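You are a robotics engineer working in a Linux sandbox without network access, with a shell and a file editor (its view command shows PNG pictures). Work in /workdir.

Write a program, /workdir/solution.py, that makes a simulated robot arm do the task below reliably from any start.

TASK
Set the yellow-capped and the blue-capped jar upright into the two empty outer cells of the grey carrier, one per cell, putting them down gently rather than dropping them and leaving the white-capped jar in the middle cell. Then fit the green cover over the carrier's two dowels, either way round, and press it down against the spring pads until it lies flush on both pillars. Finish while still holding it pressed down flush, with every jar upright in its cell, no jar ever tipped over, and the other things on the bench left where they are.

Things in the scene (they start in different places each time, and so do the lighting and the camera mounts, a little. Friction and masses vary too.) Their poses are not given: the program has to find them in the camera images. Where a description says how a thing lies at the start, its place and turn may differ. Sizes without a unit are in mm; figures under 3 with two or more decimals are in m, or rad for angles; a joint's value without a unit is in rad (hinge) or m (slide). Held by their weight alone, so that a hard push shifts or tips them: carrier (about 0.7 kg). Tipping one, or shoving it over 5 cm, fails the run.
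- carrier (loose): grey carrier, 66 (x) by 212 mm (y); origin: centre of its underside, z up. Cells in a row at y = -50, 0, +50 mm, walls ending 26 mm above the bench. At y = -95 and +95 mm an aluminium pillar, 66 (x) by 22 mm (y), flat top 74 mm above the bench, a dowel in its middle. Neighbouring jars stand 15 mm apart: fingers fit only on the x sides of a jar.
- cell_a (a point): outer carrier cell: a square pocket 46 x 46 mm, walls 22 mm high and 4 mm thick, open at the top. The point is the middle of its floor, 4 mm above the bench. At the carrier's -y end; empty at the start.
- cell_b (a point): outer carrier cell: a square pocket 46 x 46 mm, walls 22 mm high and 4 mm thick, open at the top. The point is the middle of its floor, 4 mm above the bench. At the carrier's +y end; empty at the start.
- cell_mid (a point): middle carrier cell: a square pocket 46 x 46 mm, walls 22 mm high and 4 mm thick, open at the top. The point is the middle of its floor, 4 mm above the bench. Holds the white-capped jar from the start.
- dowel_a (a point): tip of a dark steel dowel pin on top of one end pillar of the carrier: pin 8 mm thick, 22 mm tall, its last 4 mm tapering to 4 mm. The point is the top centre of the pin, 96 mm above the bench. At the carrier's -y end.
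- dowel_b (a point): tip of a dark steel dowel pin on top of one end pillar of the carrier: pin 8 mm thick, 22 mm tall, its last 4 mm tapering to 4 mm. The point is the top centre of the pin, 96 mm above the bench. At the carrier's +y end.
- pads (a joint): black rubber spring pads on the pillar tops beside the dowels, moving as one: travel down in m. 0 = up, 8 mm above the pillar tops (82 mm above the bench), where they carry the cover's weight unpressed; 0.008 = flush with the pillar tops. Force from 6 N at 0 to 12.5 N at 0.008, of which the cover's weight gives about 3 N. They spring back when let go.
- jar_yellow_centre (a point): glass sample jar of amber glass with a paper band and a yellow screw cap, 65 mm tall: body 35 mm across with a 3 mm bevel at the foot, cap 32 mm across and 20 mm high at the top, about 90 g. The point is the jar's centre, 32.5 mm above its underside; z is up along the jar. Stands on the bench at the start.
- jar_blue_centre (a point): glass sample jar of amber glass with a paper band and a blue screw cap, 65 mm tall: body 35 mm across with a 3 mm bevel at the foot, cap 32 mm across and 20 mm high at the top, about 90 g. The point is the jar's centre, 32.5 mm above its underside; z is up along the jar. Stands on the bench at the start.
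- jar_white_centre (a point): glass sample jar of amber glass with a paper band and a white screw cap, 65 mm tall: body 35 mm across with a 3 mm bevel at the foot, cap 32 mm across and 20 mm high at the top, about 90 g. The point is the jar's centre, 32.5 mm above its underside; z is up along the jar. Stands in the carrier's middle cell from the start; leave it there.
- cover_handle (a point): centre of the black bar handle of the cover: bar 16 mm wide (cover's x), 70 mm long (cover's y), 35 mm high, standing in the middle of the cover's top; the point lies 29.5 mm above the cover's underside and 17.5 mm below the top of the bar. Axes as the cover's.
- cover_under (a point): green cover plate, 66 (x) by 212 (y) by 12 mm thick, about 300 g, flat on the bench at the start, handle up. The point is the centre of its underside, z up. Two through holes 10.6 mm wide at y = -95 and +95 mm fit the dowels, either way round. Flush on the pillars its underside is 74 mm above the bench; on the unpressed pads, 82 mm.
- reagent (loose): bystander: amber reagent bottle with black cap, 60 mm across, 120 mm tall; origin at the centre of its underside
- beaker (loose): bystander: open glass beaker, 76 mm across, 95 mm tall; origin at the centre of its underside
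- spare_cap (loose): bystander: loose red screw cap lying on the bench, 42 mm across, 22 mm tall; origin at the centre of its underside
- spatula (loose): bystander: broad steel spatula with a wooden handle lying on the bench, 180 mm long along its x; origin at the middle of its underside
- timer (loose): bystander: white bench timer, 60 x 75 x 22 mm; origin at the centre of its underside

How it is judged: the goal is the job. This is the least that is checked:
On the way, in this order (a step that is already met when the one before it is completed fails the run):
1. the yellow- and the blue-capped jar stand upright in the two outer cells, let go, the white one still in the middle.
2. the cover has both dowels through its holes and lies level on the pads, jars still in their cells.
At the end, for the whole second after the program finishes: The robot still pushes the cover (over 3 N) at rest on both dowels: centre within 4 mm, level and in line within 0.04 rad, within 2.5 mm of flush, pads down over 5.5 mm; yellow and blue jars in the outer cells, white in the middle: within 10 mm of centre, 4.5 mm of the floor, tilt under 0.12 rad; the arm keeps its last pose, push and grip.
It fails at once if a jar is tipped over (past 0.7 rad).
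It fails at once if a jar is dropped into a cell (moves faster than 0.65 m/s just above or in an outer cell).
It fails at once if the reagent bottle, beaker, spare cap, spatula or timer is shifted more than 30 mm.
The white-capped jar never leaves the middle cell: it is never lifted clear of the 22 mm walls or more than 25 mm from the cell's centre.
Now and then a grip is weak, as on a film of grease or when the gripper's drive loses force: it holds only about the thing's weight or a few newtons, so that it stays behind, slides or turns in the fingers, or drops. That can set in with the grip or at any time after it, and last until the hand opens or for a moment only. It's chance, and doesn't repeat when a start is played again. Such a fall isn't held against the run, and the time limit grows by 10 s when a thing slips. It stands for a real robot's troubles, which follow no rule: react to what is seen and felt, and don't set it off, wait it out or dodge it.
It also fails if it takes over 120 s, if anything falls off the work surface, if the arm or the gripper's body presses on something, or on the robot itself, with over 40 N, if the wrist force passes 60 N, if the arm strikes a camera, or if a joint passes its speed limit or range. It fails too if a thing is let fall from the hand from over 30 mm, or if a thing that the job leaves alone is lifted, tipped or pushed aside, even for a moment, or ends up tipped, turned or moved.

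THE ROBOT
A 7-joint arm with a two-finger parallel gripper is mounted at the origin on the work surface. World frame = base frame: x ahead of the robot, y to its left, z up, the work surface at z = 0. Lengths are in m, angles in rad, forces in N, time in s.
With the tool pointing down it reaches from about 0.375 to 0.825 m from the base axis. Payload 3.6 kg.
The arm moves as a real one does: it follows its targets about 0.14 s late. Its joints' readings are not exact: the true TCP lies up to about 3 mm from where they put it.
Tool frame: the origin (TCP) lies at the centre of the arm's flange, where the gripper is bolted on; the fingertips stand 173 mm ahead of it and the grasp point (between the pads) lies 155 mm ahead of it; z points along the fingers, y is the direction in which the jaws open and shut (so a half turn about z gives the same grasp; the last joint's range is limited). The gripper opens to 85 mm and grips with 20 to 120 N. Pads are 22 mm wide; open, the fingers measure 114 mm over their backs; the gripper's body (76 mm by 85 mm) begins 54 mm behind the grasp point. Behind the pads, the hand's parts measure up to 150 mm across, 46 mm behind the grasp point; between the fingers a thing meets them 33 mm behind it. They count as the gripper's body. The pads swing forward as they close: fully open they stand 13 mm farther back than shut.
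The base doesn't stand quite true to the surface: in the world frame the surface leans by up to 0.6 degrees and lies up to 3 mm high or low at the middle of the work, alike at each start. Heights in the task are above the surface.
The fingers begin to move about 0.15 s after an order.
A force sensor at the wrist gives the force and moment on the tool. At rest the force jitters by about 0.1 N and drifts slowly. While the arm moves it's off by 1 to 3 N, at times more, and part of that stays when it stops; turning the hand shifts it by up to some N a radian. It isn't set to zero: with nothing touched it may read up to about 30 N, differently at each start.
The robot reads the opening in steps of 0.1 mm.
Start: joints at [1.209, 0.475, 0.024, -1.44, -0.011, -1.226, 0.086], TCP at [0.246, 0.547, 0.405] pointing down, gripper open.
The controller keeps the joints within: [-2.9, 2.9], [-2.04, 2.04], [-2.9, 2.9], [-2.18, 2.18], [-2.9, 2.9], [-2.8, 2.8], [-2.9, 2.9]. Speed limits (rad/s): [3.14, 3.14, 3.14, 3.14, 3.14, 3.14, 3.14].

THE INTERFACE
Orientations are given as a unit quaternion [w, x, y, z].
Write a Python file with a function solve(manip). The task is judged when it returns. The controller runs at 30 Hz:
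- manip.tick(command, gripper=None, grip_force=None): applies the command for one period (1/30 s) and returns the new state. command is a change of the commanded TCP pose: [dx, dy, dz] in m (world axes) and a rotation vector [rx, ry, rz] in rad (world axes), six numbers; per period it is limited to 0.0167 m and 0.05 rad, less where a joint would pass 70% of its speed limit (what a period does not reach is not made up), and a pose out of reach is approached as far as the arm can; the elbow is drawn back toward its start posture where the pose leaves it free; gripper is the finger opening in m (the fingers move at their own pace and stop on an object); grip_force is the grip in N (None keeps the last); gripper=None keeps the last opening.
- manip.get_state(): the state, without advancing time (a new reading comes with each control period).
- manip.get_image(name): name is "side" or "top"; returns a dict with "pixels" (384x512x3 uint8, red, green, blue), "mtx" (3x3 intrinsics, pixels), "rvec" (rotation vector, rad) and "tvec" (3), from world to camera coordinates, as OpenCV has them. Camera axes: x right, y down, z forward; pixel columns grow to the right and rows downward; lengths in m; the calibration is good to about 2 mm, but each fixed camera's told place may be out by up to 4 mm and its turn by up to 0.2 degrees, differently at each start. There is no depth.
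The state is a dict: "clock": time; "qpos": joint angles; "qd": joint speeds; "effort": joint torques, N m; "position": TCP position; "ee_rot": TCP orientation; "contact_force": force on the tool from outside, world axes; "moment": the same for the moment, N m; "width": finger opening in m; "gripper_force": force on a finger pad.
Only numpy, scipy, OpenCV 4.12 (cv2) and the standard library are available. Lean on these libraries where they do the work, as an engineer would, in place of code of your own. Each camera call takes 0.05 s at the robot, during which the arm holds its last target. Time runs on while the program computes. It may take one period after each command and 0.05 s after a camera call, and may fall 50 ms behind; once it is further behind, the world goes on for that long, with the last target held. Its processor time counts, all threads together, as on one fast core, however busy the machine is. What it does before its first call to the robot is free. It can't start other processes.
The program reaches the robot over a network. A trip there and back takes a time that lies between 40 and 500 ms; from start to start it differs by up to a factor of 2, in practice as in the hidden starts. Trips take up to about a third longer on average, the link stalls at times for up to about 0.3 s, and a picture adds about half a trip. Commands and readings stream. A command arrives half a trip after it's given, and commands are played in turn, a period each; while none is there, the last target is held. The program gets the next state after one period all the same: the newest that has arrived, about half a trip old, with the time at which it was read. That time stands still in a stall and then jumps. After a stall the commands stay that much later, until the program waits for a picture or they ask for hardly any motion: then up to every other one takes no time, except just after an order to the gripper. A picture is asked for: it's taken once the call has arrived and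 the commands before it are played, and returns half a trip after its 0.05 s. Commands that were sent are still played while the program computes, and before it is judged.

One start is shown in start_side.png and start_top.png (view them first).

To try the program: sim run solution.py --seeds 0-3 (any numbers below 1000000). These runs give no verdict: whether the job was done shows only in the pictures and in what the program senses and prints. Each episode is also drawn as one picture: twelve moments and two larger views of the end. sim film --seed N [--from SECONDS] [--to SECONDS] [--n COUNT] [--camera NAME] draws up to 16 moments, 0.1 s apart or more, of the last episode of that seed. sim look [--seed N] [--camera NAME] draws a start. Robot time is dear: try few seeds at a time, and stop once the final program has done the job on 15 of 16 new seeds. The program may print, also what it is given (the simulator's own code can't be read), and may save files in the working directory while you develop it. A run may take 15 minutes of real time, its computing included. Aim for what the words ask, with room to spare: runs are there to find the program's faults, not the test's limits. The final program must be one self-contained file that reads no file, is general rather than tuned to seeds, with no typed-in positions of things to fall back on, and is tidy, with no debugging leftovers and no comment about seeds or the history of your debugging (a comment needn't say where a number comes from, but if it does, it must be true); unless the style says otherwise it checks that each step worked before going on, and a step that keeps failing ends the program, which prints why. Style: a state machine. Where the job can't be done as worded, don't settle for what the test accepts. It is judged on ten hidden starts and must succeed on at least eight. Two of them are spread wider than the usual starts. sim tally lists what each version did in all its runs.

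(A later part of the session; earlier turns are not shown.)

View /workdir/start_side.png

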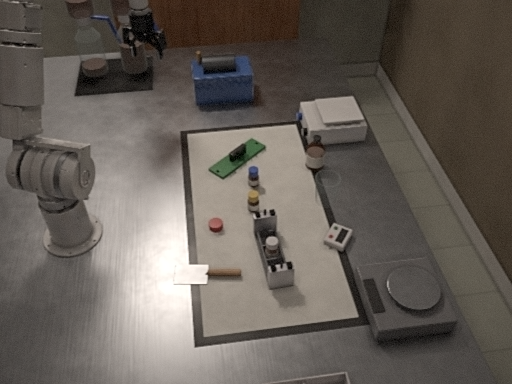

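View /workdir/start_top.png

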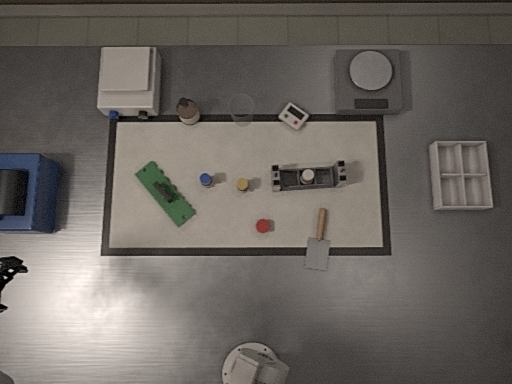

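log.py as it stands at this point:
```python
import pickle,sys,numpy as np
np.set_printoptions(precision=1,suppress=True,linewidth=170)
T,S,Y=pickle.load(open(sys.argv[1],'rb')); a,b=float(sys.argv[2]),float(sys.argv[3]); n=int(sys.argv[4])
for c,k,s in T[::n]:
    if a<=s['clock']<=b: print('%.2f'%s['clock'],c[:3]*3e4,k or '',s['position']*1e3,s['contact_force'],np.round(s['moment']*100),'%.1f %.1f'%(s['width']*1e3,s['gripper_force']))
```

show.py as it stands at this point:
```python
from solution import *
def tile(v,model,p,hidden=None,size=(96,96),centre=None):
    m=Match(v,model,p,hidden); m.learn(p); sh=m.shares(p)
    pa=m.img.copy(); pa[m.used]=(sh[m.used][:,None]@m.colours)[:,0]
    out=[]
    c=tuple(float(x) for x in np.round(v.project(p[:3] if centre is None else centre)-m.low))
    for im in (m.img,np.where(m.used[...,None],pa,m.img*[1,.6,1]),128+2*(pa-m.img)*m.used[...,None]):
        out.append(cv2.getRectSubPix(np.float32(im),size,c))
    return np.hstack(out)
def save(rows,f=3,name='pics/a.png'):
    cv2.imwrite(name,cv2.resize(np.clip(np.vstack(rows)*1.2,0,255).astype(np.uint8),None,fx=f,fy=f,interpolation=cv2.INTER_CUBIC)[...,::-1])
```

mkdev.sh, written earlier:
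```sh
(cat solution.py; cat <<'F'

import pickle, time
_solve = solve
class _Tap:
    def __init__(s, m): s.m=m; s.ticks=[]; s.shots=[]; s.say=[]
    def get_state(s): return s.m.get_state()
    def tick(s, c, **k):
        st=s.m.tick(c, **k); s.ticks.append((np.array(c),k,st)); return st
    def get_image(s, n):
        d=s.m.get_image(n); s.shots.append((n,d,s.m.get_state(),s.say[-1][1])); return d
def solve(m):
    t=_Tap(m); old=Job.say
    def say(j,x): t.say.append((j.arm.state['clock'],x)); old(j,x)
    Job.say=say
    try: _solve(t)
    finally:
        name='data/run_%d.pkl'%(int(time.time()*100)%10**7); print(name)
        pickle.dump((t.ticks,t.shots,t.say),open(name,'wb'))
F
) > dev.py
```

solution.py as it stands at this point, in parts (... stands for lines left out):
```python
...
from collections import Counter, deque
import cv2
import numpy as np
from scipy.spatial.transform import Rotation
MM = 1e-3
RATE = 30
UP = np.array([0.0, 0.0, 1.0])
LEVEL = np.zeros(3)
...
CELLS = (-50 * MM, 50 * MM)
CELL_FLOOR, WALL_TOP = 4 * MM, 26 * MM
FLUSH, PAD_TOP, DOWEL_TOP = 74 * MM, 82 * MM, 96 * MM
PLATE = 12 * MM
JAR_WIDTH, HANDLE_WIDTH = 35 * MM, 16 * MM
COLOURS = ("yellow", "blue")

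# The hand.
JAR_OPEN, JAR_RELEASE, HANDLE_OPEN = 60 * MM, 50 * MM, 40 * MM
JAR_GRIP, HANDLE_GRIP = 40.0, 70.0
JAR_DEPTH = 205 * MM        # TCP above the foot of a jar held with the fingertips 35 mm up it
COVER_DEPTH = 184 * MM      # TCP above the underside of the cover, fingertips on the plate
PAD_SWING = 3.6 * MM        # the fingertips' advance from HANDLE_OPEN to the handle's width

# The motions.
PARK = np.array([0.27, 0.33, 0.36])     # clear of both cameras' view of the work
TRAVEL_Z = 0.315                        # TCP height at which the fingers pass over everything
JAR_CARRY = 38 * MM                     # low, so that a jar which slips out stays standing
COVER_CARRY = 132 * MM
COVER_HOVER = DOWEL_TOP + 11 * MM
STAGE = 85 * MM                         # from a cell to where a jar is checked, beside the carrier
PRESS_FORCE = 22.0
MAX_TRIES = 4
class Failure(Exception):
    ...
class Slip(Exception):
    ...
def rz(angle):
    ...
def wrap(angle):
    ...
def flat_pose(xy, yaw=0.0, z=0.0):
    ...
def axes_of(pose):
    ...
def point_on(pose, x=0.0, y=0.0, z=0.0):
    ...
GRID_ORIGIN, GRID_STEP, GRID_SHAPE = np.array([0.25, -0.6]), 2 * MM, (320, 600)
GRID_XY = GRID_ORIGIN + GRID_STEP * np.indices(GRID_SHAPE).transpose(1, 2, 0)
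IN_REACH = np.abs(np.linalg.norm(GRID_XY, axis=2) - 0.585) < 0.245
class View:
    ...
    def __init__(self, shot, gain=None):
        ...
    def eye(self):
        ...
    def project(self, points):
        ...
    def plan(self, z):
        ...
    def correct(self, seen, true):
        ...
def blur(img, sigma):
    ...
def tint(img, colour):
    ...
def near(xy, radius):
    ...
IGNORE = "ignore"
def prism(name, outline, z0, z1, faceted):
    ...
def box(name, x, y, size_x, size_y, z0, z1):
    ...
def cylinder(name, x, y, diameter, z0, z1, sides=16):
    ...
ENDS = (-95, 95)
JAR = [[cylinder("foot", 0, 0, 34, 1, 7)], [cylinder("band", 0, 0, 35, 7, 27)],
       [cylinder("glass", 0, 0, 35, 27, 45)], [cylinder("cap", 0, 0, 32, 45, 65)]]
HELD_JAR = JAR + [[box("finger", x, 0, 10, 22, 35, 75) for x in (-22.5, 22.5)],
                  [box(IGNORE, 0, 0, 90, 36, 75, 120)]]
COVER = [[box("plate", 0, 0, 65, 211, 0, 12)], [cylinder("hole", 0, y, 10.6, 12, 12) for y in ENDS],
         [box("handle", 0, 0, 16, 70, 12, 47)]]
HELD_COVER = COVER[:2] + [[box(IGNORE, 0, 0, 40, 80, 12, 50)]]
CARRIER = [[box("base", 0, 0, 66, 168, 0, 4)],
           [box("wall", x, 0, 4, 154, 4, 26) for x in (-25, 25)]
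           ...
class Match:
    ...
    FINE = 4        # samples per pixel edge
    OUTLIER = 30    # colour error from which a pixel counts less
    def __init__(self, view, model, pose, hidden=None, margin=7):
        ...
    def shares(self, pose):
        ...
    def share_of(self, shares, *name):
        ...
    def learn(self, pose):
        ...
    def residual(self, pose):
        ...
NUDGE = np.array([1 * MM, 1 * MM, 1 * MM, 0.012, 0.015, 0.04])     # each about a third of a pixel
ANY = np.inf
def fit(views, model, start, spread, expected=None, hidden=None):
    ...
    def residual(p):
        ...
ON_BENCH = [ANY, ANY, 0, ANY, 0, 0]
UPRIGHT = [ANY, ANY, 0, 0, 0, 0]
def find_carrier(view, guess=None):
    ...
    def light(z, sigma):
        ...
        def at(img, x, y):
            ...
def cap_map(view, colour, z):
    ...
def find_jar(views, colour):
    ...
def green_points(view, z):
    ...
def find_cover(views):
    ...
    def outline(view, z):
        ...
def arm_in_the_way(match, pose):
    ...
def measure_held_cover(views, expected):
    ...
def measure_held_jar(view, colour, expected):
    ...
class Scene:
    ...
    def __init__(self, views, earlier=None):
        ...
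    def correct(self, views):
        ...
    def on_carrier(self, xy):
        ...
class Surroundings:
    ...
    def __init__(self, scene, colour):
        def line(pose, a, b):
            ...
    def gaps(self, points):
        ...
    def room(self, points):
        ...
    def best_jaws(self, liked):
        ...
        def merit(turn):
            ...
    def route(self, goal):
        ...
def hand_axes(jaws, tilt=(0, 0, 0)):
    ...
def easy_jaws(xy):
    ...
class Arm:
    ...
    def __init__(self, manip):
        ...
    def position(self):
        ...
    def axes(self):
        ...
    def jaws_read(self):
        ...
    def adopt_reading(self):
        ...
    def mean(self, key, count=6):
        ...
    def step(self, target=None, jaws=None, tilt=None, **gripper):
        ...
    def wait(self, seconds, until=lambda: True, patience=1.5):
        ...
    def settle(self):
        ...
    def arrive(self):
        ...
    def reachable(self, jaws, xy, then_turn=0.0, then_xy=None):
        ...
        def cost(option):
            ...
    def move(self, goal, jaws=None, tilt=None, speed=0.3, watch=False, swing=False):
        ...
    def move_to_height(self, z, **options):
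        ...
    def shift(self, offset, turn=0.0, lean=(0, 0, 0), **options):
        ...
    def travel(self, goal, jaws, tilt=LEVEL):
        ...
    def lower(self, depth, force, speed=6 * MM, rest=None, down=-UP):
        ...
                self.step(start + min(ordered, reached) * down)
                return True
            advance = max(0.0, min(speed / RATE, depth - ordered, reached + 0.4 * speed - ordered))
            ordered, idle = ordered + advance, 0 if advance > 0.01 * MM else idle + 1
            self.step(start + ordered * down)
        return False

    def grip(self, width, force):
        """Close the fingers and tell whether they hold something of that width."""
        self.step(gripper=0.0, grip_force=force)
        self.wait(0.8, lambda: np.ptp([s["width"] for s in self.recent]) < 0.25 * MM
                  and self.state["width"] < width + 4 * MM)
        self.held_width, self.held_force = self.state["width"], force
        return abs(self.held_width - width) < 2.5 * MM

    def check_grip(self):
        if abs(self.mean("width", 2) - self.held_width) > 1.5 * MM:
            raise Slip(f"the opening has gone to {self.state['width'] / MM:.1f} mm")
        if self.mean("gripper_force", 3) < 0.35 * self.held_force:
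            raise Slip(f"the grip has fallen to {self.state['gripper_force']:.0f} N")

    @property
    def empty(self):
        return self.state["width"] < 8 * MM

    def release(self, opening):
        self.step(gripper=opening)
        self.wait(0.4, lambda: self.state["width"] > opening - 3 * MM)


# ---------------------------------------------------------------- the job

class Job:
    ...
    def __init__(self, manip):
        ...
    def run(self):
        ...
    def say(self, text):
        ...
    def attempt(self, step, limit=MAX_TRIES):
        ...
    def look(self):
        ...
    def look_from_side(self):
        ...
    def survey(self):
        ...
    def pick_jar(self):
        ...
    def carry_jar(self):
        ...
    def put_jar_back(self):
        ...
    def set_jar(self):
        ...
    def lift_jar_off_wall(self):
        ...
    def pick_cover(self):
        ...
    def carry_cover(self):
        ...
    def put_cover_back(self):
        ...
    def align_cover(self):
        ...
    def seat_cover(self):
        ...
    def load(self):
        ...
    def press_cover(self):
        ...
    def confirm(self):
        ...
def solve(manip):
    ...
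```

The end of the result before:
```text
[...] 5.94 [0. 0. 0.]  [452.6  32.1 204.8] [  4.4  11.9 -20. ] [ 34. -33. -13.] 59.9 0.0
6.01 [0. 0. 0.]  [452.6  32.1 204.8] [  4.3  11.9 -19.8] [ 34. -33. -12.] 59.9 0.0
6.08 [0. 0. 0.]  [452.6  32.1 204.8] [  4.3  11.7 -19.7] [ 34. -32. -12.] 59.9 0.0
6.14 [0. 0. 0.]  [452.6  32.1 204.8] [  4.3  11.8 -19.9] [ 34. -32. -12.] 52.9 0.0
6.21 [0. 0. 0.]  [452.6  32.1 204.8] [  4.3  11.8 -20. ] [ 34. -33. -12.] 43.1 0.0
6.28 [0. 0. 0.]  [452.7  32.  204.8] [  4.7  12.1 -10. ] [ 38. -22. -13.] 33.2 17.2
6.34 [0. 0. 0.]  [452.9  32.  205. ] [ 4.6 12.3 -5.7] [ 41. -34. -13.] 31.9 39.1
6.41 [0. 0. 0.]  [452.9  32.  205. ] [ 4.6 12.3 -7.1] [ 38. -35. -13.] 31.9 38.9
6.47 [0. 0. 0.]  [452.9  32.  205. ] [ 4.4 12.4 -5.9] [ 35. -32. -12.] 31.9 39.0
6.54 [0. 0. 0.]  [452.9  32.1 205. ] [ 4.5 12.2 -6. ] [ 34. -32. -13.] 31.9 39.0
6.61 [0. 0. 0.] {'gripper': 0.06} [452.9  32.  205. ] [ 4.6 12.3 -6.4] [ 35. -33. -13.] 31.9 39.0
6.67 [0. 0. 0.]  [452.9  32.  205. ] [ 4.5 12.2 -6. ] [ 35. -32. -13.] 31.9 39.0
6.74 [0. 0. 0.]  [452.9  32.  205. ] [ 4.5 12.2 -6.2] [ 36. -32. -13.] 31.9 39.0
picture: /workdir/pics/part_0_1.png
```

```bash
cd /workdir; cat > ed.py <<'E'
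s=open('solution.py').read()
def rep(a,b):
    global s
    assert s.count(a)>=1,a
    s=s.replace(a,b)
def between(a,b,new):
    global s
    i=s.index(a); j=s.index(b,i); s=s[:i]+new+s[j:]
def save(): open('solution.py','w').write(s)
E
python3 - <<'E'
from ed import *
between("    def grip(self","    def check_grip",'''    def grip(self, width, force):
        """Close the fingers, anew if they grip weakly, and tell whether they hold a thing of that width."""
        opening = self.state["width"]
        for _ in range(2):
            self.step(gripper=0.0, grip_force=force)
            self.wait(0.8, lambda: np.ptp([s["width"] for s in self.recent]) < 0.25 * MM
                      and self.state["width"] < width + 4 * MM)
            self.held_width, self.held_force = self.state["width"], force
            if not width - FINGER_FLEX < self.held_width < width + 2 * MM:
                break
            if not self.weak:
                return True
            print("the grip is weak: opening the hand to grip again")
            self.release(opening)
        return False

    @property
    def weak(self):
        return self.mean("gripper_force", 3) < 0.35 * self.held_force

''')
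rep('''        if self.mean("gripper_force", 3) < 0.35 * self.held_force:
''','''        if self.weak:
''')
rep("PAD_SWING =","FINGER_FLEX = 5 * MM        # the opening reads up to this much less than the thing gripped\nPAD_SWING =")
save()
E
sh mkdev.sh; sim run dev.py --seeds 0-1
```

```text
seed 0: ran (76.54 s, 2.17 s of it while the program computed)
  peaks (forces smoothed over 0.04 s; joint_speed as a share of its limit): {'wrist_N': 20.01, 'joint_speed': 0.44}
  printed:
       0.0 s  survey
       1.5 s  pick_jar
       6.7 s  carry_jar
      10.4 s  jar seen [1.2 3.6] mm off the hand
      10.4 s  set_jar
      18.9 s  jar stopped at 5.7 mm
      19.4 s  survey
      23.6 s  pick_jar
      29.0 s  carry_jar
      33.3 s  jar seen [0.9 2.7] mm off the hand
      33.3 s  set_jar
      41.7 s  jar stopped at 6.0 mm
      42.3 s  survey
      46.1 s  pick_cover
    the grip is weak: opening the hand to grip again
      56.7 s  carry_cover
      60.5 s  align_cover
      61.6 s  cover off by [ -1.   -1.8 -15.7] mm and [-0.001  0.003] rad
      63.8 s  cover off by [0.3 0.4 0.5] mm and [0.001 0.005] rad
      64.6 s  seat_cover
      69.6 s  press_cover
      74.1 s  pressing with 21.0 N, -17 mm off the middle
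      74.1 s  confirm
      75.0 s  cover [0.3 0.5 0.6] mm and [-0.    -0.003] rad from flush, 20.7 N
      75.0 s  done: holding the cover pressed flush
    data/run_1911245.pkl
seed 1: ran (72.89 s, 1.68 s of it while the program computed)
  peaks (forces smoothed over 0.04 s; joint_speed as a share of its limit): {'wrist_N': 19.98, 'joint_speed': 0.41}
  printed:
       0.0 s  survey
       1.0 s  pick_jar
       6.4 s  carry_jar
      11.2 s  jar seen [0.8 8.1] mm off the hand
      11.2 s  set_jar
      18.4 s  jar stopped at 4.0 mm
      18.9 s  survey
      22.6 s  pick_jar
      27.3 s  carry_jar
      31.3 s  jar seen [1.3 5.2] mm off the hand
      31.3 s  set_jar
      38.1 s  jar stopped at 5.6 mm
      38.6 s  survey
      42.2 s  pick_cover
      50.1 s  carry_cover
      53.4 s  align_cover
      54.2 s  cover off by [  2.6  -1.2 -25.4] mm and [0.001 0.002] rad
      56.4 s  cover off by [-0.9  0.1  1.3] mm and [0.001 0.007] rad
      57.1 s  seat_cover
      62.8 s  press_cover
      66.9 s  pressing with 17.3 N, 23 mm off the middle
      67.6 s  pressing with 17.4 N, 23 mm off the middle
      68.3 s  pressing with 17.3 N, 23 mm off the middle
      69.1 s  pressing with 16.6 N, 24 mm off the middle
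      69.8 s  pressing with 17.1 N, 23 mm off the middle
      70.5 s  pressing with 20.3 N, 20 mm off the middle
      70.5 s  confirm
      71.4 s  cover [-0.5  0.1  1.1] mm and [-0.001 -0.004] rad from flush, 20.2 N
      71.4 s  done: holding the cover pressed flush
    data/run_1909328.pkl
seed 0 drawn, picture: /workdir/pics/film_17_0.png
seed 1 drawn, picture: /workdir/pics/film_17_1.png
2 run
```

View /workdir/pics/film_17_0.png

```bash
cd /workdir; python3 log.py data/run_1909328.pkl 56.5 72 6; python3 log.py data/run_1909328.pkl 6.3 19 10;python3 log.py data/run_1911245.pkl 51 58 5
cat > t8.py <<'E'
from show import *
import pickle,sys
np.set_printoptions(precision=1,suppress=True,linewidth=170)
rows=[]
for f in sys.argv[1:]:
    T,S,Y=pickle.load(open(f,'rb')); sc=None; row=[]
    for i,(n,d,s,tag) in enumerate(S):
        if tag=='survey' and n=='side':
            sc=Scene([View(S[i-1][1]),View(d)],sc)
            V=[View(S[i-1][1]),View(d)]; sc.correct(V)
            print(f,'carrier',sc.carrier[[0,1,3]]*1e3,{c:sc.on_carrier(fit(V[:1],[JAR[-1]],flat_pose(find_jar(V,c),0,.004),UPRIGHT)[:2])*1e3 for c in sc.placed})
        if tag=='carry_jar':
            col=min(sc.loose,key=lambda c: np.linalg.norm(sc.loose[c]-sc.carrier[:2]))
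            v=View(d,sc.gains[1]); v.correct(sc.seen[1],sc.carrier); e=flat_pose(s['position'],sc.carrier[3],s['position'][2]-JAR_DEPTH)
            p=measure_held_jar(v,col,e); print('   ',col,(p-e)[:2]*1e3); row.append(tile(v,HELD_JAR,p,None,(36,48),p[:3]+[0,0,.04]))
    rows.append(np.hstack((row+[row[0]*0])[:2]))
save(rows,min(8,30/len(rows)))
E
python3 t8.py data/run_1909328.pkl data/run_1911245.pkl
```

View /workdir/pics/a.png

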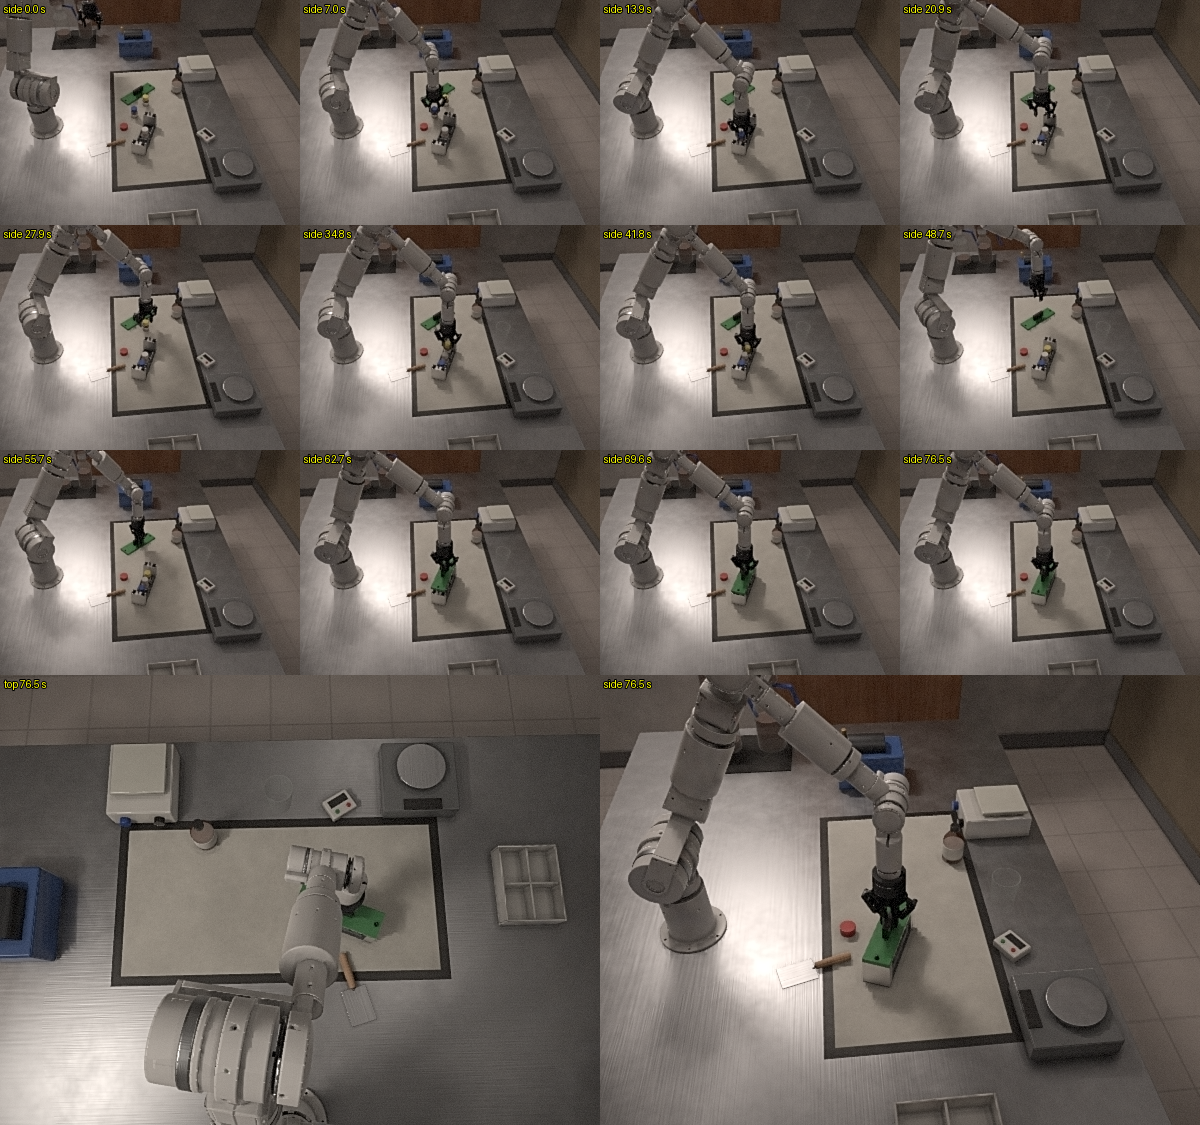

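```text
56.61 [0. 0. 0.]  [627.2 -66.3 290.6] [ 3.1 -9.1 -7.9] [-13.  -1.  -4.] 15.1 69.2
56.81 [0. 0. 0.]  [626.5 -66.2 289.9] [ 2.9 -8.9 -7.6] [-13.  -1.  -4.] 15.1 69.2
57.02 [0. 0. 0.]  [626.3 -66.2 289.8] [ 2.9 -9.1 -7.9] [-13.  -1.  -4.] 15.1 69.2
57.22 [ 0.  0. -6.]  [626.3 -66.2 289.8] [ 3.  -9.1 -8. ] [-13.  -2.  -4.] 15.1 69.3
57.42 [ 0.  0. -6.]  [626.3 -66.2 289.8] [ 2.8 -9.3 -7.6] [-13.  -0.  -4.] 15.1 69.3
57.61 [ 0.   0.  -2.1]  [626.3 -66.2 289.5] [ 2.7 -9.  -7.8] [-13.  -1.  -4.] 15.1 69.2
57.82 [ 0.   0.  -1.3]  [626.2 -66.2 289.2] [ 3.2 -9.2 -7.7] [-12.  -1.  -4.] 15.1 69.2
58.01 [ 0.   0.  -0.6]  [626.2 -66.2 289.1] [ 2.9 -8.9 -7.8] [-12.  -1.  -5.] 15.1 69.2
58.22 [ 0.   0.  -5.9]  [626.2 -66.2 288.4] [ 2.7 -8.9 -7.9] [-13.  -1.  -3.] 15.1 69.2
58.41 [ 0.   0.  -3.1]  [626.3 -66.2 287.8] [ 3.1 -8.9 -7.9] [-12.  -1.  -4.] 15.1 69.2
58.62 [ 0.   0.  -5.3]  [626.2 -66.2 286.7] [ 3.  -9.1 -7.9] [-13.  -2.  -4.] 15.1 69.2
58.82 [ 0.   0.  -4.9]  [626.3 -66.2 285.9] [ 3.2 -9.  -8.2] [-13.  -2.  -4.] 15.1 69.2
59.01 [ 0.   0.  -3.8]  [626.3 -66.2 285. ] [ 3.1 -9.2 -8.4] [-14.  -1.  -4.] 15.1 69.2
59.22 [ 0.   0.  -5.3]  [626.3 -66.2 284. ] [ 2.9 -9.1 -7.9] [-13.  -1.  -4.] 15.1 69.2
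59.42 [ 0.   0.  -4.2]  [626.3 -66.2 283.1] [ 3.  -9.1 -8.1] [-14.  -1.  -4.] 15.1 69.2
59.62 [ 0.   0.  -4.8]  [626.3 -66.2 282.2] [ 3.1 -8.9 -7.9] [-13.  -1.  -4.] 15.1 69.2
59.82 [ 0.   0.  -4.3]  [626.3 -66.2 281.3] [ 3.  -9.1 -8.1] [-14.  -1.  -4.] 15.1 69.2
60.02 [ 0.   0.  -5.5]  [626.3 -66.2 280.4] [ 3.  -9.4 -7.8] [-13.  -2.  -4.] 15.1 69.2
60.22 [ 0.   0.  -4.8]  [626.3 -66.2 279.5] [ 2.7 -9.5 -7.9] [-13.  -1.  -4.] 15.1 69.2
60.42 [ 0.   0.  -4.3]  [626.3 -66.2 278.6] [ 2.7 -9.4 -8.2] [-13.  -1.  -4.] 15.1 69.2
60.62 [ 0.   0.  -3.5]  [626.3 -66.2 277.7] [ 2.9 -9.3 -8. ] [-13.  -1.  -4.] 15.1 69.2
60.82 [ 0.   0.  -4.4]  [626.3 -66.2 276.8] [ 2.7 -9.6 -8.1] [-13.  -1.  -4.] 15.1 69.2
61.02 [ 0.   0.  -4.5]  [626.3 -66.2 275.9] [ 2.8 -8.9 -8. ] [-13.  -1.  -4.] 15.1 69.2
61.22 [ 0.   0.  -4.4]  [626.3 -66.2 275. ] [ 2.5 -9.1 -7.9] [-13.  -1.  -4.] 15.1 69.2
61.42 [ 0.   0.  -4.4]  [626.3 -66.2 274.1] [ 2.6 -9.1 -8. ] [-13.  -1.  -4.] 15.1 69.2
61.61 [ 0.   0.  -3.5]  [626.3 -66.2 273.3] [ 2.9 -9.5 -7.8] [-12.  -1.  -4.] 15.1 69.2
61.82 [ 0.   0.  -4.6]  [626.3 -66.2 272.3] [ 3.1 -9.4 -7.9] [-13.  -1.  -4.] 15.1 69.2
62.02 [ 0.   0.  -5.8]  [626.3 -66.2 271.4] [ 2.9 -9.5 -8. ] [-13.  -1.  -4.] 15.1 69.2
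62.21 [0. 0. 0.]  [626.3 -66.2 270.6] [ 3.1 -9.4 -7.9] [-13.  -2.  -5.] 15.1 69.2
62.42 [0. 0. 0.]  [626.3 -66.2 269.8] [ 3.  -9.2 -7.7] [-13.  -1.  -4.] 15.1 69.2
62.61 [0. 0. 0.]  [626.3 -66.2 269.8] [ 3.3 -9.3 -8. ] [-13.  -1.  -4.] 15.1 69.2
62.82 [ 0.  0. -4.]  [626.3 -66.2 269.8] [ 2.9 -9.4 -7.9] [-13.  -1.  -4.] 15.1 69.2
63.02 [ 0.  0. -4.]  [626.3 -66.2 269.8] [ 3.  -9.2 -8. ] [-13.  -1.  -4.] 15.1 69.2
63.22 [ 0.  0. -4.]  [626.3 -66.2 269.3] [ 3.2 -9.1 -8.2] [-13.  -1.  -4.] 15.1 69.2
63.42 [ 0.  0. -4.]  [626.2 -66.2 268.5] [ 2.8 -9.3 -8.1] [-13.  -1.  -4.] 15.1 69.2
63.62 [ 0.  0. -4.]  [626.3 -66.2 267.8] [ 3.1 -9.5 -7. ] [-8.  2. -5.] 15.1 69.3
63.82 [ 0.   0.  -0.3]  [626.3 -66.3 267.5] [ 3.7 -9.4 -2.9] [ 2.  8. -4.] 15.1 70.0
64.02 [ 0.  0. -4.]  [626.2 -66.3 266.7] [ 3.4 -9.2 -1.7] [-0. 18. -5.] 15.1 70.2
64.22 [ 0.  0. -4.]  [626.2 -66.3 266. ] [ 2.9 -9.8 -0.9] [-1. 24. -5.] 15.1 70.2
64.42 [ 0.  0. -4.]  [626.2 -66.3 265.2] [ 2.7 -9.8 -0.1] [-3. 30. -5.] 15.1 70.3
64.62 [ 0.  0. -4.]  [626.2 -66.3 264.3] [ 2.7 -9.7  0.7] [-7. 36. -5.] 15.1 70.4
64.82 [ 0.  0. -4.]  [626.2 -66.3 263.6] [ 2.2 -9.6  1.3] [-2. 41. -5.] 15.1 70.5
65.02 [ 0.   0.  -3.8]  [626.2 -66.3 262.9] [ 2.2 -9.6  1.5] [-2. 45. -4.] 15.1 70.6
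65.22 [ 0.   0.  -2.7]  [626.2 -66.3 262.2] [ 2.1 -9.4  2.1] [-2. 49. -5.] 15.1 70.6
65.42 [ 0.   0.  -3.9]  [626.2 -66.3 261.5] [ 2.1 -9.5  2.3] [-1. 54. -4.] 15.1 70.7
65.62 [ 0.   0.  -2.3]  [626.2 -66.3 260.9] [ 1.6 -9.5  3.1] [ 0. 58. -5.] 15.1 70.8
65.82 [ 0.   0.  -3.4]  [626.2 -66.3 260.4] [ 1.5 -9.4  3.7] [ 1. 61. -4.] 15.1 70.8
66.02 [ 0.   0.  -2.8]  [626.2 -66.3 259.8] [ 1.4 -9.6  3.9] [-1. 65. -3.] 15.1 70.9
66.22 [ 0.   0.  -0.7]  [626.2 -66.3 259.4] [ 1.  -8.9  6.1] [ 9. 80. -4.] 15.1 71.2
66.42 [0. 0. 0.]  [626.2 -66.3 259.4] [-0.2 -8.9  9.4] [ 12. 105.  -4.] 15.1 71.6
66.62 [0. 0. 0.]  [626.2 -66.3 259.4] [-0.1 -8.9  9.8] [ 12. 107.  -4.] 15.1 71.6
66.81 [0. 0. 0.]  [626.2 -66.3 259.4] [-0.2 -8.8  9.4] [ 11. 106.  -4.] 15.1 71.6
67.02 [ 0.   0.  -1.8]  [626.2 -66.3 259.4] [ 0.  -9.2  9.4] [ 11. 106.  -5.] 15.1 71.6
67.22 [0. 0. 0.]  [626.2 -66.3 259.4] [ 0.1 -9.   9.6] [ 12. 107.  -4.] 15.1 71.6
67.41 [0. 0. 0.]  [626.2 -66.3 259.4] [-0.1 -9.   9.4] [ 12. 107.  -4.] 15.1 71.6
67.61 [0. 0. 0.]  [626.2 -66.3 259.4] [-0.1 -9.1  9.6] [ 12. 107.  -5.] 15.1 71.6
67.82 [0. 0. 0.]  [626.2 -66.3 259.4] [-0.1 -9.1  9.4] [ 12. 107.  -5.] 15.1 71.6
68.02 [0. 0. 0.]  [626.2 -66.3 259.4] [-0.3 -9.   9.3] [ 12. 106.  -5.] 15.1 71.6
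68.22 [0. 0. 0.]  [626.2 -66.3 259.4] [ 0.1 -8.9  9.7] [ 12. 106.  -5.] 15.1 71.6
68.42 [ 0.  0. -4.]  [626.2 -66.3 259.4] [ 0.5 -8.9  9.2] [ 9. 95. -3.] 15.1 71.6
68.62 [0. 0. 0.]  [626.2 -66.3 259.4] [ 0.8 -9.2  8.7] [ 9. 92. -4.] 15.1 71.6
68.82 [0. 0. 0.]  [626.2 -66.3 259.4] [ 0.8 -9.1  8.8] [ 9. 91. -4.] 15.1 71.6
69.02 [0. 0. 0.]  [626.2 -66.3 259.4] [ 0.6 -9.2  8.7] [ 9. 90. -4.] 15.1 71.6
69.21 [ 0.   0.  -2.1]  [626.2 -66.3 259.4] [ 0.8 -9.1  8.5] [10. 89. -4.] 15.1 71.6
69.42 [0. 0. 0.]  [626.2 -66.3 259.4] [ 0.2 -9.   8.7] [11. 98. -4.] 15.1 71.6
69.62 [0. 0. 0.]  [626.2 -66.3 259.4] [-0.2 -8.9  9.2] [ 12. 110.  -4.] 15.1 71.6
69.82 [0. 0. 0.]  [626.2 -66.3 259.4] [-0.3 -9.   9.3] [ 13. 111.  -5.] 15.1 71.6
70.02 [0. 0. 0.]  [626.2 -66.3 259.4] [-0.2 -8.9  9.3] [ 13. 111.  -4.] 15.1 71.6
70.22 [0. 0. 0.]  [626.2 -66.3 259.4] [-1.  -8.7 12.3] [ 17. 131.  -4.] 15.1 72.0
70.42 [0. 0. 0.]  [626.2 -66.3 259.4] [-1.1 -8.6 12.5] [ 18. 131.  -5.] 15.1 72.1
71.42 [0. 0. 0.]  [626.2 -66.3 259.4] [-1.  -8.7 12.2] [ 18. 130.  -5.] 15.1 72.1
6.62 [  0.    0.  111.8]  [506.4 -26.5 204.6] [ -2.  -10.7  14. ] [  5.  67. -18.] 32.0 40.1
6.94 [0. 0. 0.]  [504.  -26.7 221.9] [  0.9 -11.1  -5.6] [-12.   6. -17.] 32.0 39.7
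7.28 [0. 0. 0.]  [505.5 -26.8 242.6] [  1.  -12.1  -6.1] [-12.  10. -17.] 32.0 39.7
7.62 [0. 0. 0.]  [507.4 -26.1 244.1] [  1.3 -11.1  -6.4] [-13.   5. -14.] 32.0 39.7
7.95 [0. 0. 0.]  [507.4 -26.2 244.1] [  3.4 -10.   -5.2] [-13.   1. -10.] 32.0 39.7
8.28 [ -24.  -118.2    0. ]  [507.4 -26.3 244.1] [ 2.4 -9.1 -5.5] [-13.  -1.  -4.] 32.0 39.7
8.62 [-15.4 -76.1   0. ]  [503.9 -39.  243.4] [ 3.5 -8.3 -6.4] [-13.  -4.  -4.] 32.0 39.7
8.95 [ 134.4 -113.     0. ]  [493.8 -84.6 243.5] [  2.9 -10.   -6.6] [-21.  -2.  -4.] 32.0 39.7
9.28 [ 81.3 -68.3   0. ]  [ 520.6 -102.4  244.3] [ 3.3 -8.7 -5.4] [-12.  -0.  -4.] 31.9 39.7
9.61 [0. 0. 0.]  [ 556.6 -141.6  244.2] [  2.5 -10.9  -5.4] [-29.  -0.  -4.] 31.9 39.7
9.95 [0. 0. 0.]  [ 563.2 -138.5  243.2] [ 2.7 -9.1 -6. ] [-13.  -2.  -3.] 31.9 39.7
10.28 [0. 0. 0.]  [ 561.5 -144.4  243. ] [ 3.4 -9.5 -5.8] [-13.  -1.  -5.] 31.9 39.7
10.62 [0. 0. 0.]  [ 562.3 -141.7  243. ] [ 3.4 -8.9 -5.8] [-13.  -2.  -4.] 31.9 39.7
11.28 [31.9  8.9  0. ]  [ 562.5 -141.4  243. ] [ 3.  -9.  -5.8] [-14.  -2.  -4.] 31.9 39.7
11.61 [140.9  39.2   0. ]  [ 566.2 -140.5  243.1] [ 2.  -9.3 -5.9] [-14.   2.  -5.] 31.9 39.8
11.94 [68.2 19.   0. ]  [ 603.  -130.8  242.9] [ 3.3 -9.7 -5.4] [-13.  -2.  -4.] 31.9 39.8
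12.28 [0. 0. 0.]  [ 638.3 -120.6  242.7] [ 3.4 -8.9 -5.9] [-12.  -5.  -4.] 31.9 39.8
12.61 [0. 0. 0.]  [ 641.2 -119.   239. ] [ 2.9 -8.9 -5.5] [-13.  -2.  -4.] 31.9 39.8
12.94 [ 0.  0. -6.]  [ 641.3 -119.5  239.1] [ 2.9 -9.1 -5.6] [-13.  -2.  -3.] 31.9 39.8
13.28 [ 0.  0. -6.]  [ 641.3 -119.5  238.6] [ 2.8 -9.  -5.6] [-12.  -2.  -4.] 31.9 39.8
13.61 [ 0.  0. -6.]  [ 641.6 -119.6  236.9] [ 3.2 -9.2 -5.6] [-13.  -2.  -4.] 31.9 39.8
13.94 [ 0.   0.  -5.1]  [ 641.9 -119.6  235.2] [ 3. -9. -6.] [-14.  -2.  -4.] 31.9 39.8
14.27 [ 0.  0. -6.]  [ 641.7 -119.6  233.2] [ 3.  -9.2 -5.7] [-14.  -2.  -4.] 31.9 39.8
14.61 [ 0.  0. -6.]  [ 641.3 -119.6  231. ] [ 2.8 -9.  -5.6] [-13.  -2.  -4.] 31.9 39.8
14.94 [ 0.  0. -6.]  [ 641.3 -119.5  229. ] [ 2.7 -9.  -5.8] [-13.  -2.  -4.] 31.9 39.8
15.28 [ 0.  0. -6.]  [ 641.3 -119.5  227. ] [ 2.7 -8.9 -5.9] [-14.  -2.  -4.] 31.9 39.8
15.61 [ 0.  0. -6.]  [ 641.3 -119.5  225. ] [ 3.  -9.2 -5.8] [-14.  -1.  -4.] 31.9 39.8
15.94 [ 0.  0. -6.]  [ 641.3 -119.5  223. ] [ 3.  -9.3 -5.7] [-13.  -1.  -3.] 31.9 39.8
16.27 [ 0.  0. -6.]  [ 641.3 -119.5  221. ] [ 2.9 -9.1 -5.7] [-13.  -1.  -4.] 31.9 39.8
16.60 [ 0.  0. -6.]  [ 641.3 -119.5  219. ] [ 2.9 -9.2 -5.8] [-13.  -1.  -4.] 31.9 39.8
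16.94 [ 0.  0. -6.]  [ 641.3 -119.5  217. ] [ 2.9 -9.2 -5.3] [-13.  -1.  -4.] 31.9 39.8
17.27 [ 0.  0. -6.]  [ 641.3 -119.5  215. ] [ 2.7 -9.1 -5.4] [-13.  -1.  -4.] 31.9 39.8
17.61 [ 0.  0. -6.]  [ 641.3 -119.5  213. ] [ 2.7 -9.  -5.6] [-14.  -1.  -4.] 31.9 39.8
17.94 [ 0.  0. -6.]  [ 641.3 -119.5  211. ] [ 3.1 -9.  -5.5] [-13.  -1.  -5.] 31.9 39.8
18.27 [ 0.  0. -6.]  [ 641.3 -119.6  209. ] [ 3.1 -9.3 -3.6] [-16.   1.  -4.] 31.9 40.0
18.61 [0. 0. 0.]  [ 641.4 -119.5  208.8] [ 3.3 -8.5  5.3] [-3.  0. -4.] 32.0 41.0
18.94 [ 0.  0. 55.]  [ 641.1 -119.4  208.3] [ 2.9 -9.4 -5.3] [-13.  -2.  -4.] 50.0 0.0
51.00 [ 0.  0. -6.]  [487.5 210.8 189.1] [  8.   10.9 -19.7] [ 19. -33. -11.] 40.0 0.0
51.17 [ 0.  0. -6.]  [487.5 210.7 189.1] [  8.   10.8 -19.9] [ 19. -34. -11.] 40.0 0.0
51.33 [ 0.  0. -6.]  [487.6 210.7 189. ] [  8.2  11.  -19.7] [ 20. -33. -11.] 40.0 0.0
51.50 [ 0.  0. -6.]  [487.6 210.7 188. ] [  8.   11.1 -19.9] [ 20. -34. -11.] 40.0 0.0
51.67 [ 0.  0. -6.]  [487.6 210.7 187. ] [  8.   11.2 -19.9] [ 20. -34. -11.] 40.0 0.0
51.83 [ 0.   0.  -5.3]  [487.6 210.7 186.2] [  7.9  10.8 -19.7] [ 19. -34. -11.] 40.0 0.0
52.00 [ 0.  0. -6.]  [487.6 210.7 185.2] [  8.2  10.9 -19.5] [ 19. -34. -11.] 40.0 0.0
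52.17 [ 0.   0.  -5.4]  [487.6 210.7 184.2] [  8.1  10.8 -20. ] [ 19. -34. -11.] 40.0 0.0
52.33 [ 0.   0.  -5.7]  [487.6 210.7 183.3] [  7.8  10.9 -19.9] [ 19. -34. -11.] 40.0 0.0
52.50 [ 0.   0.  -5.9]  [487.6 210.7 182.3] [  8.   10.7 -20.1] [ 19. -33. -11.] 40.0 0.0
52.67 [ 0.   0.  -5.6]  [487.6 210.7 181.4] [  8.1  11.1 -20. ] [ 18. -34. -11.] 40.0 0.0
52.83 [ 0.   0.  -5.9]  [487.6 210.7 180.4] [  8.2  10.8 -20. ] [ 19. -35. -12.] 40.0 0.0
53.00 [ 0.   0.  26.8]  [487.6 210.7 180.2] [ 5.3 10.6 -9.4] [ -9.   4. -16.] 40.0 5.1
53.17 [0. 0. 0.]  [487.7 210.8 180. ] [ 3.5  9.5 -1.7] [-41.  29. -19.] 40.0 8.9
53.33 [0. 0. 0.]  [487.8 210.9 180. ] [ 5.3 10.6 -2.1] [-19.  -3. -17.] 40.0 8.9
53.50 [0. 0. 0.]  [487.7 210.9 180.3] [  7.9  11.2 -17. ] [ 16. -38. -11.] 40.0 1.5
53.67 [0. 0. 0.]  [487.1 210.3 181.1] [  8.   11.2 -19.7] [ 19. -34. -11.] 40.0 0.0
53.83 [0. 0. 0.]  [487.2 210.3 182.5] [  7.6  10.8 -19.9] [ 20. -33. -11.] 40.0 0.0
54.00 [0. 0. 0.]  [487.1 210.5 183.2] [  8.  11. -20.] [ 19. -34. -11.] 40.0 0.0
54.17 [0. 0. 0.]  [487.1 210.5 183.4] [  7.7  10.6 -19.8] [ 19. -34. -11.] 40.0 0.0
54.33 [0. 0. 0.]  [487.2 210.4 183.5] [  8.1  10.9 -19.9] [ 19. -34. -11.] 40.0 0.0
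54.50 [0. 0. 0.]  [487.2 210.4 183.6] [  8.1  11.2 -19.8] [ 20. -34. -11.] 40.0 0.0
54.67 [0. 0. 0.]  [487.4 210.6 183.7] [  7.8  10.9 -19.7] [ 20. -33. -11.] 34.2 0.0
54.83 [0. 0. 0.]  [487.6 210.7 184. ] [  7.7  11.5 -17.7] [ 13. -39. -12.] 15.1 69.8
55.00 [0. 0. 0.]  [487.6 210.7 184. ] [  8.   11.  -19.8] [  7. -44. -11.] 15.1 69.3
55.17 [0. 0. 0.]  [487.6 210.6 184. ] [  7.9  10.8 -20.9] [  9. -38. -11.] 15.8 18.8
55.33 [0. 0. 0.]  [487.7 210.6 184. ] [  7.8  10.8 -20.6] [  7. -39. -12.] 15.8 18.7
55.50 [0. 0. 0.]  [487.7 210.6 184. ] [  8.1  10.6 -20.5] [  4. -41. -12.] 15.8 18.7
55.67 [0. 0. 0.]  [487.7 210.7 184. ] [  8.   10.9 -19.6] [ 19. -34. -11.] 17.1 0.0
55.83 [0. 0. 0.]  [487.7 210.8 183.9] [  7.8  11.3 -20. ] [ 20. -34. -11.] 39.6 0.0
56.00 [0. 0. 0.]  [487.7 210.9 183.9] [  8.1  10.9 -19.7] [ 20. -34. -10.] 40.0 0.0
56.17 [0. 0. 0.]  [487.7 210.9 183.9] [  7.9  11.2 -19.9] [ 19. -33. -11.] 40.0 0.0
56.33 [0. 0. 0.]  [487.7 210.9 183.9] [  7.8  10.9 -20. ] [ 19. -33. -10.] 29.2 0.0
56.50 [0. 0. 0.]  [487.8 210.9 184.1] [  8.3  10.4 -20.1] [  4. -44. -11.] 15.1 69.3
56.67 [0. 0. 0.]  [487.8 210.9 184.1] [  7.6  11.5 -16.9] [ 10. -38. -12.] 15.1 69.7
56.83 [ 0.  0. 37.]  [487.8 210.9 184.1] [  7.6  11.5 -16.8] [ 12. -37. -15.] 15.1 69.7
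57.00 [ 0.   0.  52.6]  [487.8 210.9 184.1] [  7.5  11.4 -15.9] [ 10. -37. -17.] 15.1 69.8
57.17 [ 0.   0.  19.4]  [487.8 210.8 184.3] [  8.1  11.3 -24.1] [ 23. -35. -11.] 15.1 68.8
57.33 [  0.    0.  166.8]  [486.5 210.  190. ] [  8.   10.7 -23.3] [ 20. -33. -11.] 15.1 68.8
57.50 [  0.    0.  227.6]  [486.7 210.  197. ] [  8.3  11.1 -23.9] [ 21. -36. -11.] 15.1 68.8
57.67 [  0.    0.  201.5]  [487.1 210.  209.7] [  6.7  10.7 -24.8] [ 19. -33. -11.] 15.1 68.8
57.83 [ 0.   0.  88.8]  [487.4 210.3 239.5] [  7.4  10.6 -23. ] [ 20. -34. -11.] 15.1 68.8
58.00 [  0.9 -55.1   0. ]  [487.5 210.4 275.9] [  8.6  11.8 -22.3] [ 19. -34. -11.] 15.1 68.8
data/run_1909328.pkl carrier [624.4 -64.6 358.9] {}
    yellow [0.7 8.1]
data/run_1909328.pkl carrier [624.5 -64.5 356.9] {'yellow': array([ -3.5, -53.5])}
    blue [1.2 5.1]
data/run_1909328.pkl carrier [624.4 -64.7 359. ] {'yellow': array([ -3.6, -53.6]), 'blue': array([-1.7, 47.2])}
data/run_1911245.pkl carrier [ 492.9 -124.4 -387.3] {}
    blue [1.  3.3]
data/run_1911245.pkl carrier [ 492.8 -124.3 -387.8] {'blue': array([  0.5, -51.7])}
    yellow [1.  2.7]
data/run_1911245.pkl carrier [ 492.8 -124.5 -386.9] {'yellow': array([ 0.4, 48.8]), 'blue': array([  0.6, -51.6])}
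```

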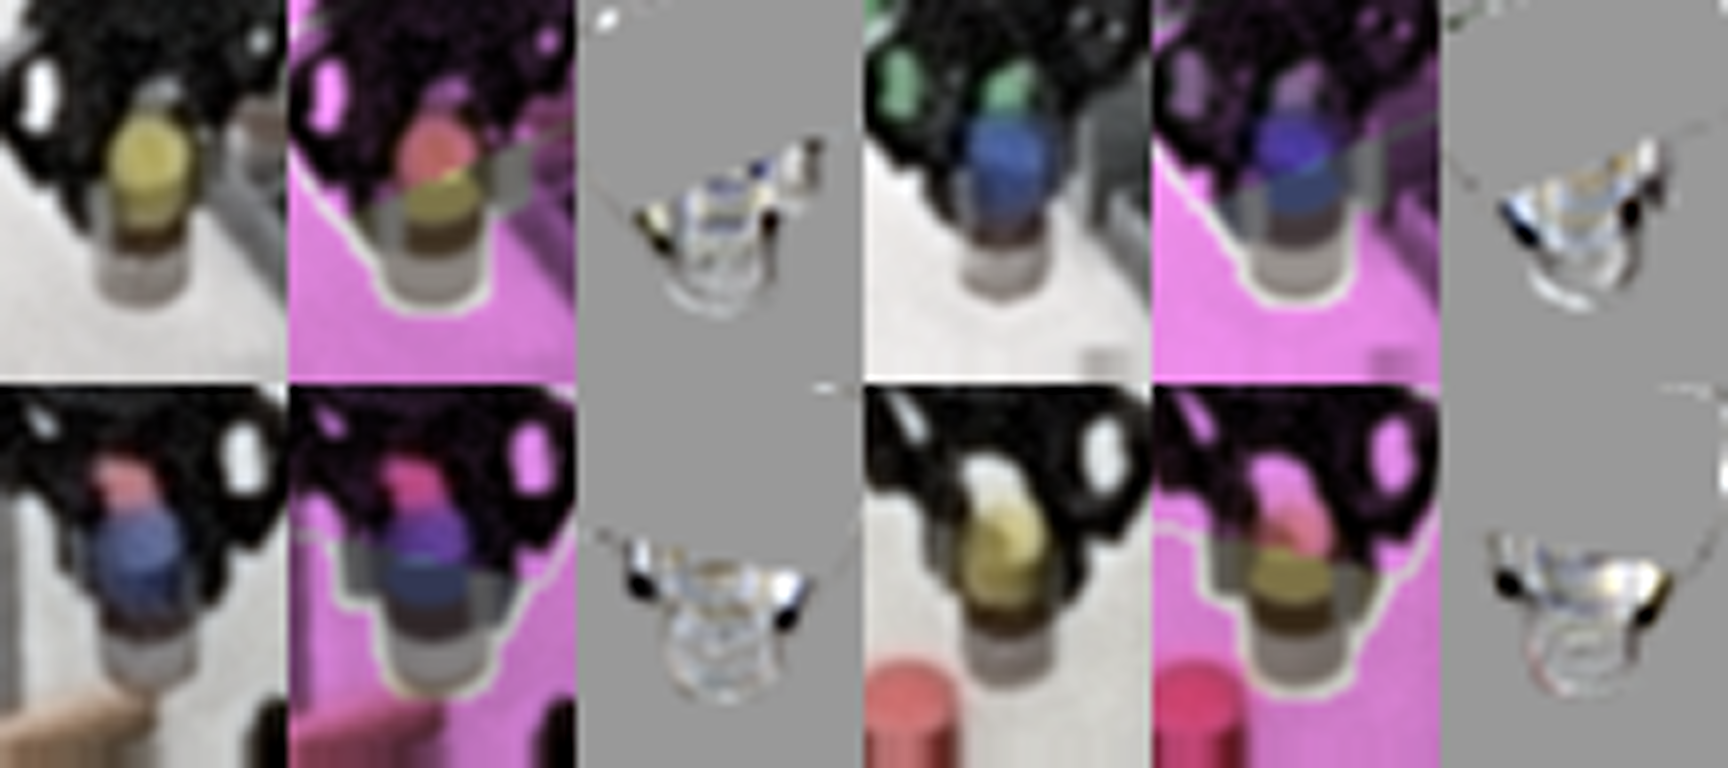

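```bash
cd /workdir; cat > t9.py <<'E'
from show import *
import solution as S
import pickle,glob
np.set_printoptions(precision=1,suppress=True,linewidth=170)
D=[];H=[]
for f in sorted(glob.glob('data/start_*')):
    d=pickle.load(open(f,'rb')); V=[View(d['top'][0]),View(d['side'][0])]; sc=Scene(V); D.append((V,sc))
for f in ('data/run_1909328.pkl','data/run_1911245.pkl'):
    T,Sh,Y=pickle.load(open(f,'rb')); sc=None
    for i,(n,d,s,tag) in enumerate(Sh):
        if tag=='survey' and n=='side':
            V=[View(Sh[i-1][1]),View(d)]; sc=Scene(V,sc)
            print([round(float(np.minimum(cap_map(V[0],c,.06),cv2.dilate(cap_map(V[1],c,.06),np.ones((5,5))))[IN_REACH].max()),3) for c in COLOURS])
        if tag=='carry_jar':
            col=min(sc.loose,key=lambda c: np.linalg.norm(sc.loose[c]-sc.carrier[:2]))
            v=View(d,sc.gains[1]); v.correct(sc.seen[1],sc.carrier); H.append((v,col,flat_pose(s['position'],sc.carrier[3],s['position'][2]-JAR_DEPTH)))
cv2.imwrite('pics/a.png',cv2.resize(np.hstack([Sh[3][1]['pixels'],Sh[4][1]['pixels']]),None,fx=1.5,fy=1.5)[...,::-1])
for a,b,c in((7,27,45),(5,25,45),(7,30,45),(9,30,45),(7,27,43),(7,27,47),(9,27,45),(5,28,45)):
    J=[[cylinder("foot",0,0,33,1,a)],[cylinder("band",0,0,34.5,a,b)],[cylinder("glass",0,0,34.5,b,c)],[cylinder("cap",0,0,31.5,c,65)]]
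    E=[];t=0
    for V,sc in D:
        for xy in sc.loose.values():
            p=fit(V[1:],J,flat_pose(xy),UPRIGHT); E.append((p[:2]-xy)*1e3); m=Match(V[1],J,p); m.learn(p); t+=np.sum(-2*np.log(m.weight*30))
    S.HELD_JAR=[[box(IGNORE,0,0,90,20,72,120)]]+J+[[box(IGNORE,x,0,9,16,35,75) for x in(-23,23)]]
    h1=np.array([(measure_held_jar(*h)-h[2])[:2]*1e3 for h in H]).ravel()
    S.HELD_JAR=J+[[box('finger',x,0,7,22,35,75) for x in(-20.5,20.5)]]
    h2=np.array([(measure_held_jar(*h)-h[2])[:2]*1e3 for h in H]).ravel()
    print(a,b,c,'cost %.0f'%t,np.mean(E,0),np.std(E,0),h1,h2)
print('truth by placement',np.concatenate([np.array(o)+rz(y)[:2,:2]@e for o,y,e in(((.8,8.1),.36,(-3.5,-3.5)),((1.3,5.2),.36,(-1.7,-2.8)),((1.2,3.6),-.39,(.5,-1.7)),((.9,2.7),-.39,(.4,-1.2)))]))
E
python3 t9.py
```

View /workdir/pics/a.png

```text
[0.132, 0.145]
[0.117, 0.147]
[0.115, 0.139]
[0.108, 0.148]
[0.107, 0.147]
[0.115, 0.148]
7 27 45 cost 2674 [0.1 1. ] [1.  1.6] [-0.3  7.2 -0.9  3.9  0.7  1.9  0.5  1.6] [-0.6  6.3 -0.8  4.1  1.   1.7  0.8  1.5]
5 25 45 cost 2935 [0.  1.1] [1.  1.8] [-0.2  8.1 -0.3  5.5  0.6  3.   0.5  2.3] [-0.5  6.4 -0.5  5.5  0.9  3.   0.8  2. ]
7 30 45 cost 2248 [-0.1  0.3] [0.9 1.5] [-0.6  6.  -1.1  2.7  0.7  0.5  0.4 -0.3] [-0.4  5.5 -0.9  2.9  1.   0.4  0.5 -0. ]
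9 30 45 cost 2351 [-0.1  0.2] [0.9 1.4] [-0.5  6.1 -1.1  2.8  0.7  0.5  0.4 -0.1] [-0.4  5.7 -0.9  3.   1.   0.4  0.5  0.2]
7 27 43 cost 2664 [0. 1.] [1.  1.7] [-0.1  7.4 -0.9  4.   0.7  1.8  0.6  1.6] [-0.5  6.3 -0.8  4.2  1.   1.7  0.7  1.5]
7 27 47 cost 2712 [0.  0.7] [1.  1.5] [-0.2  7.1 -0.8  3.9  0.7  1.9  0.5  1.5] [-0.6  6.2 -0.8  4.1  1.   1.7  0.8  1.4]
9 27 45 cost 2578 [-0.   0.7] [0.9 1.6] [-0.3  7.  -0.8  3.8  0.7  1.8  0.5  1.6] [-0.5  6.3 -0.8  3.8  0.9  1.6  0.8  1.5]
5 28 45 cost 2492 [-0.   0.9] [0.9 1.6] [-0.5  6.7 -1.1  3.4  0.7  1.4  0.5  1.2] [-0.6  6.2 -0.9  3.7  1.   1.3  0.8  1.2]
truth by placement [-1.2  3.6  0.7  2.   1.   1.8  0.8  1.4]
```

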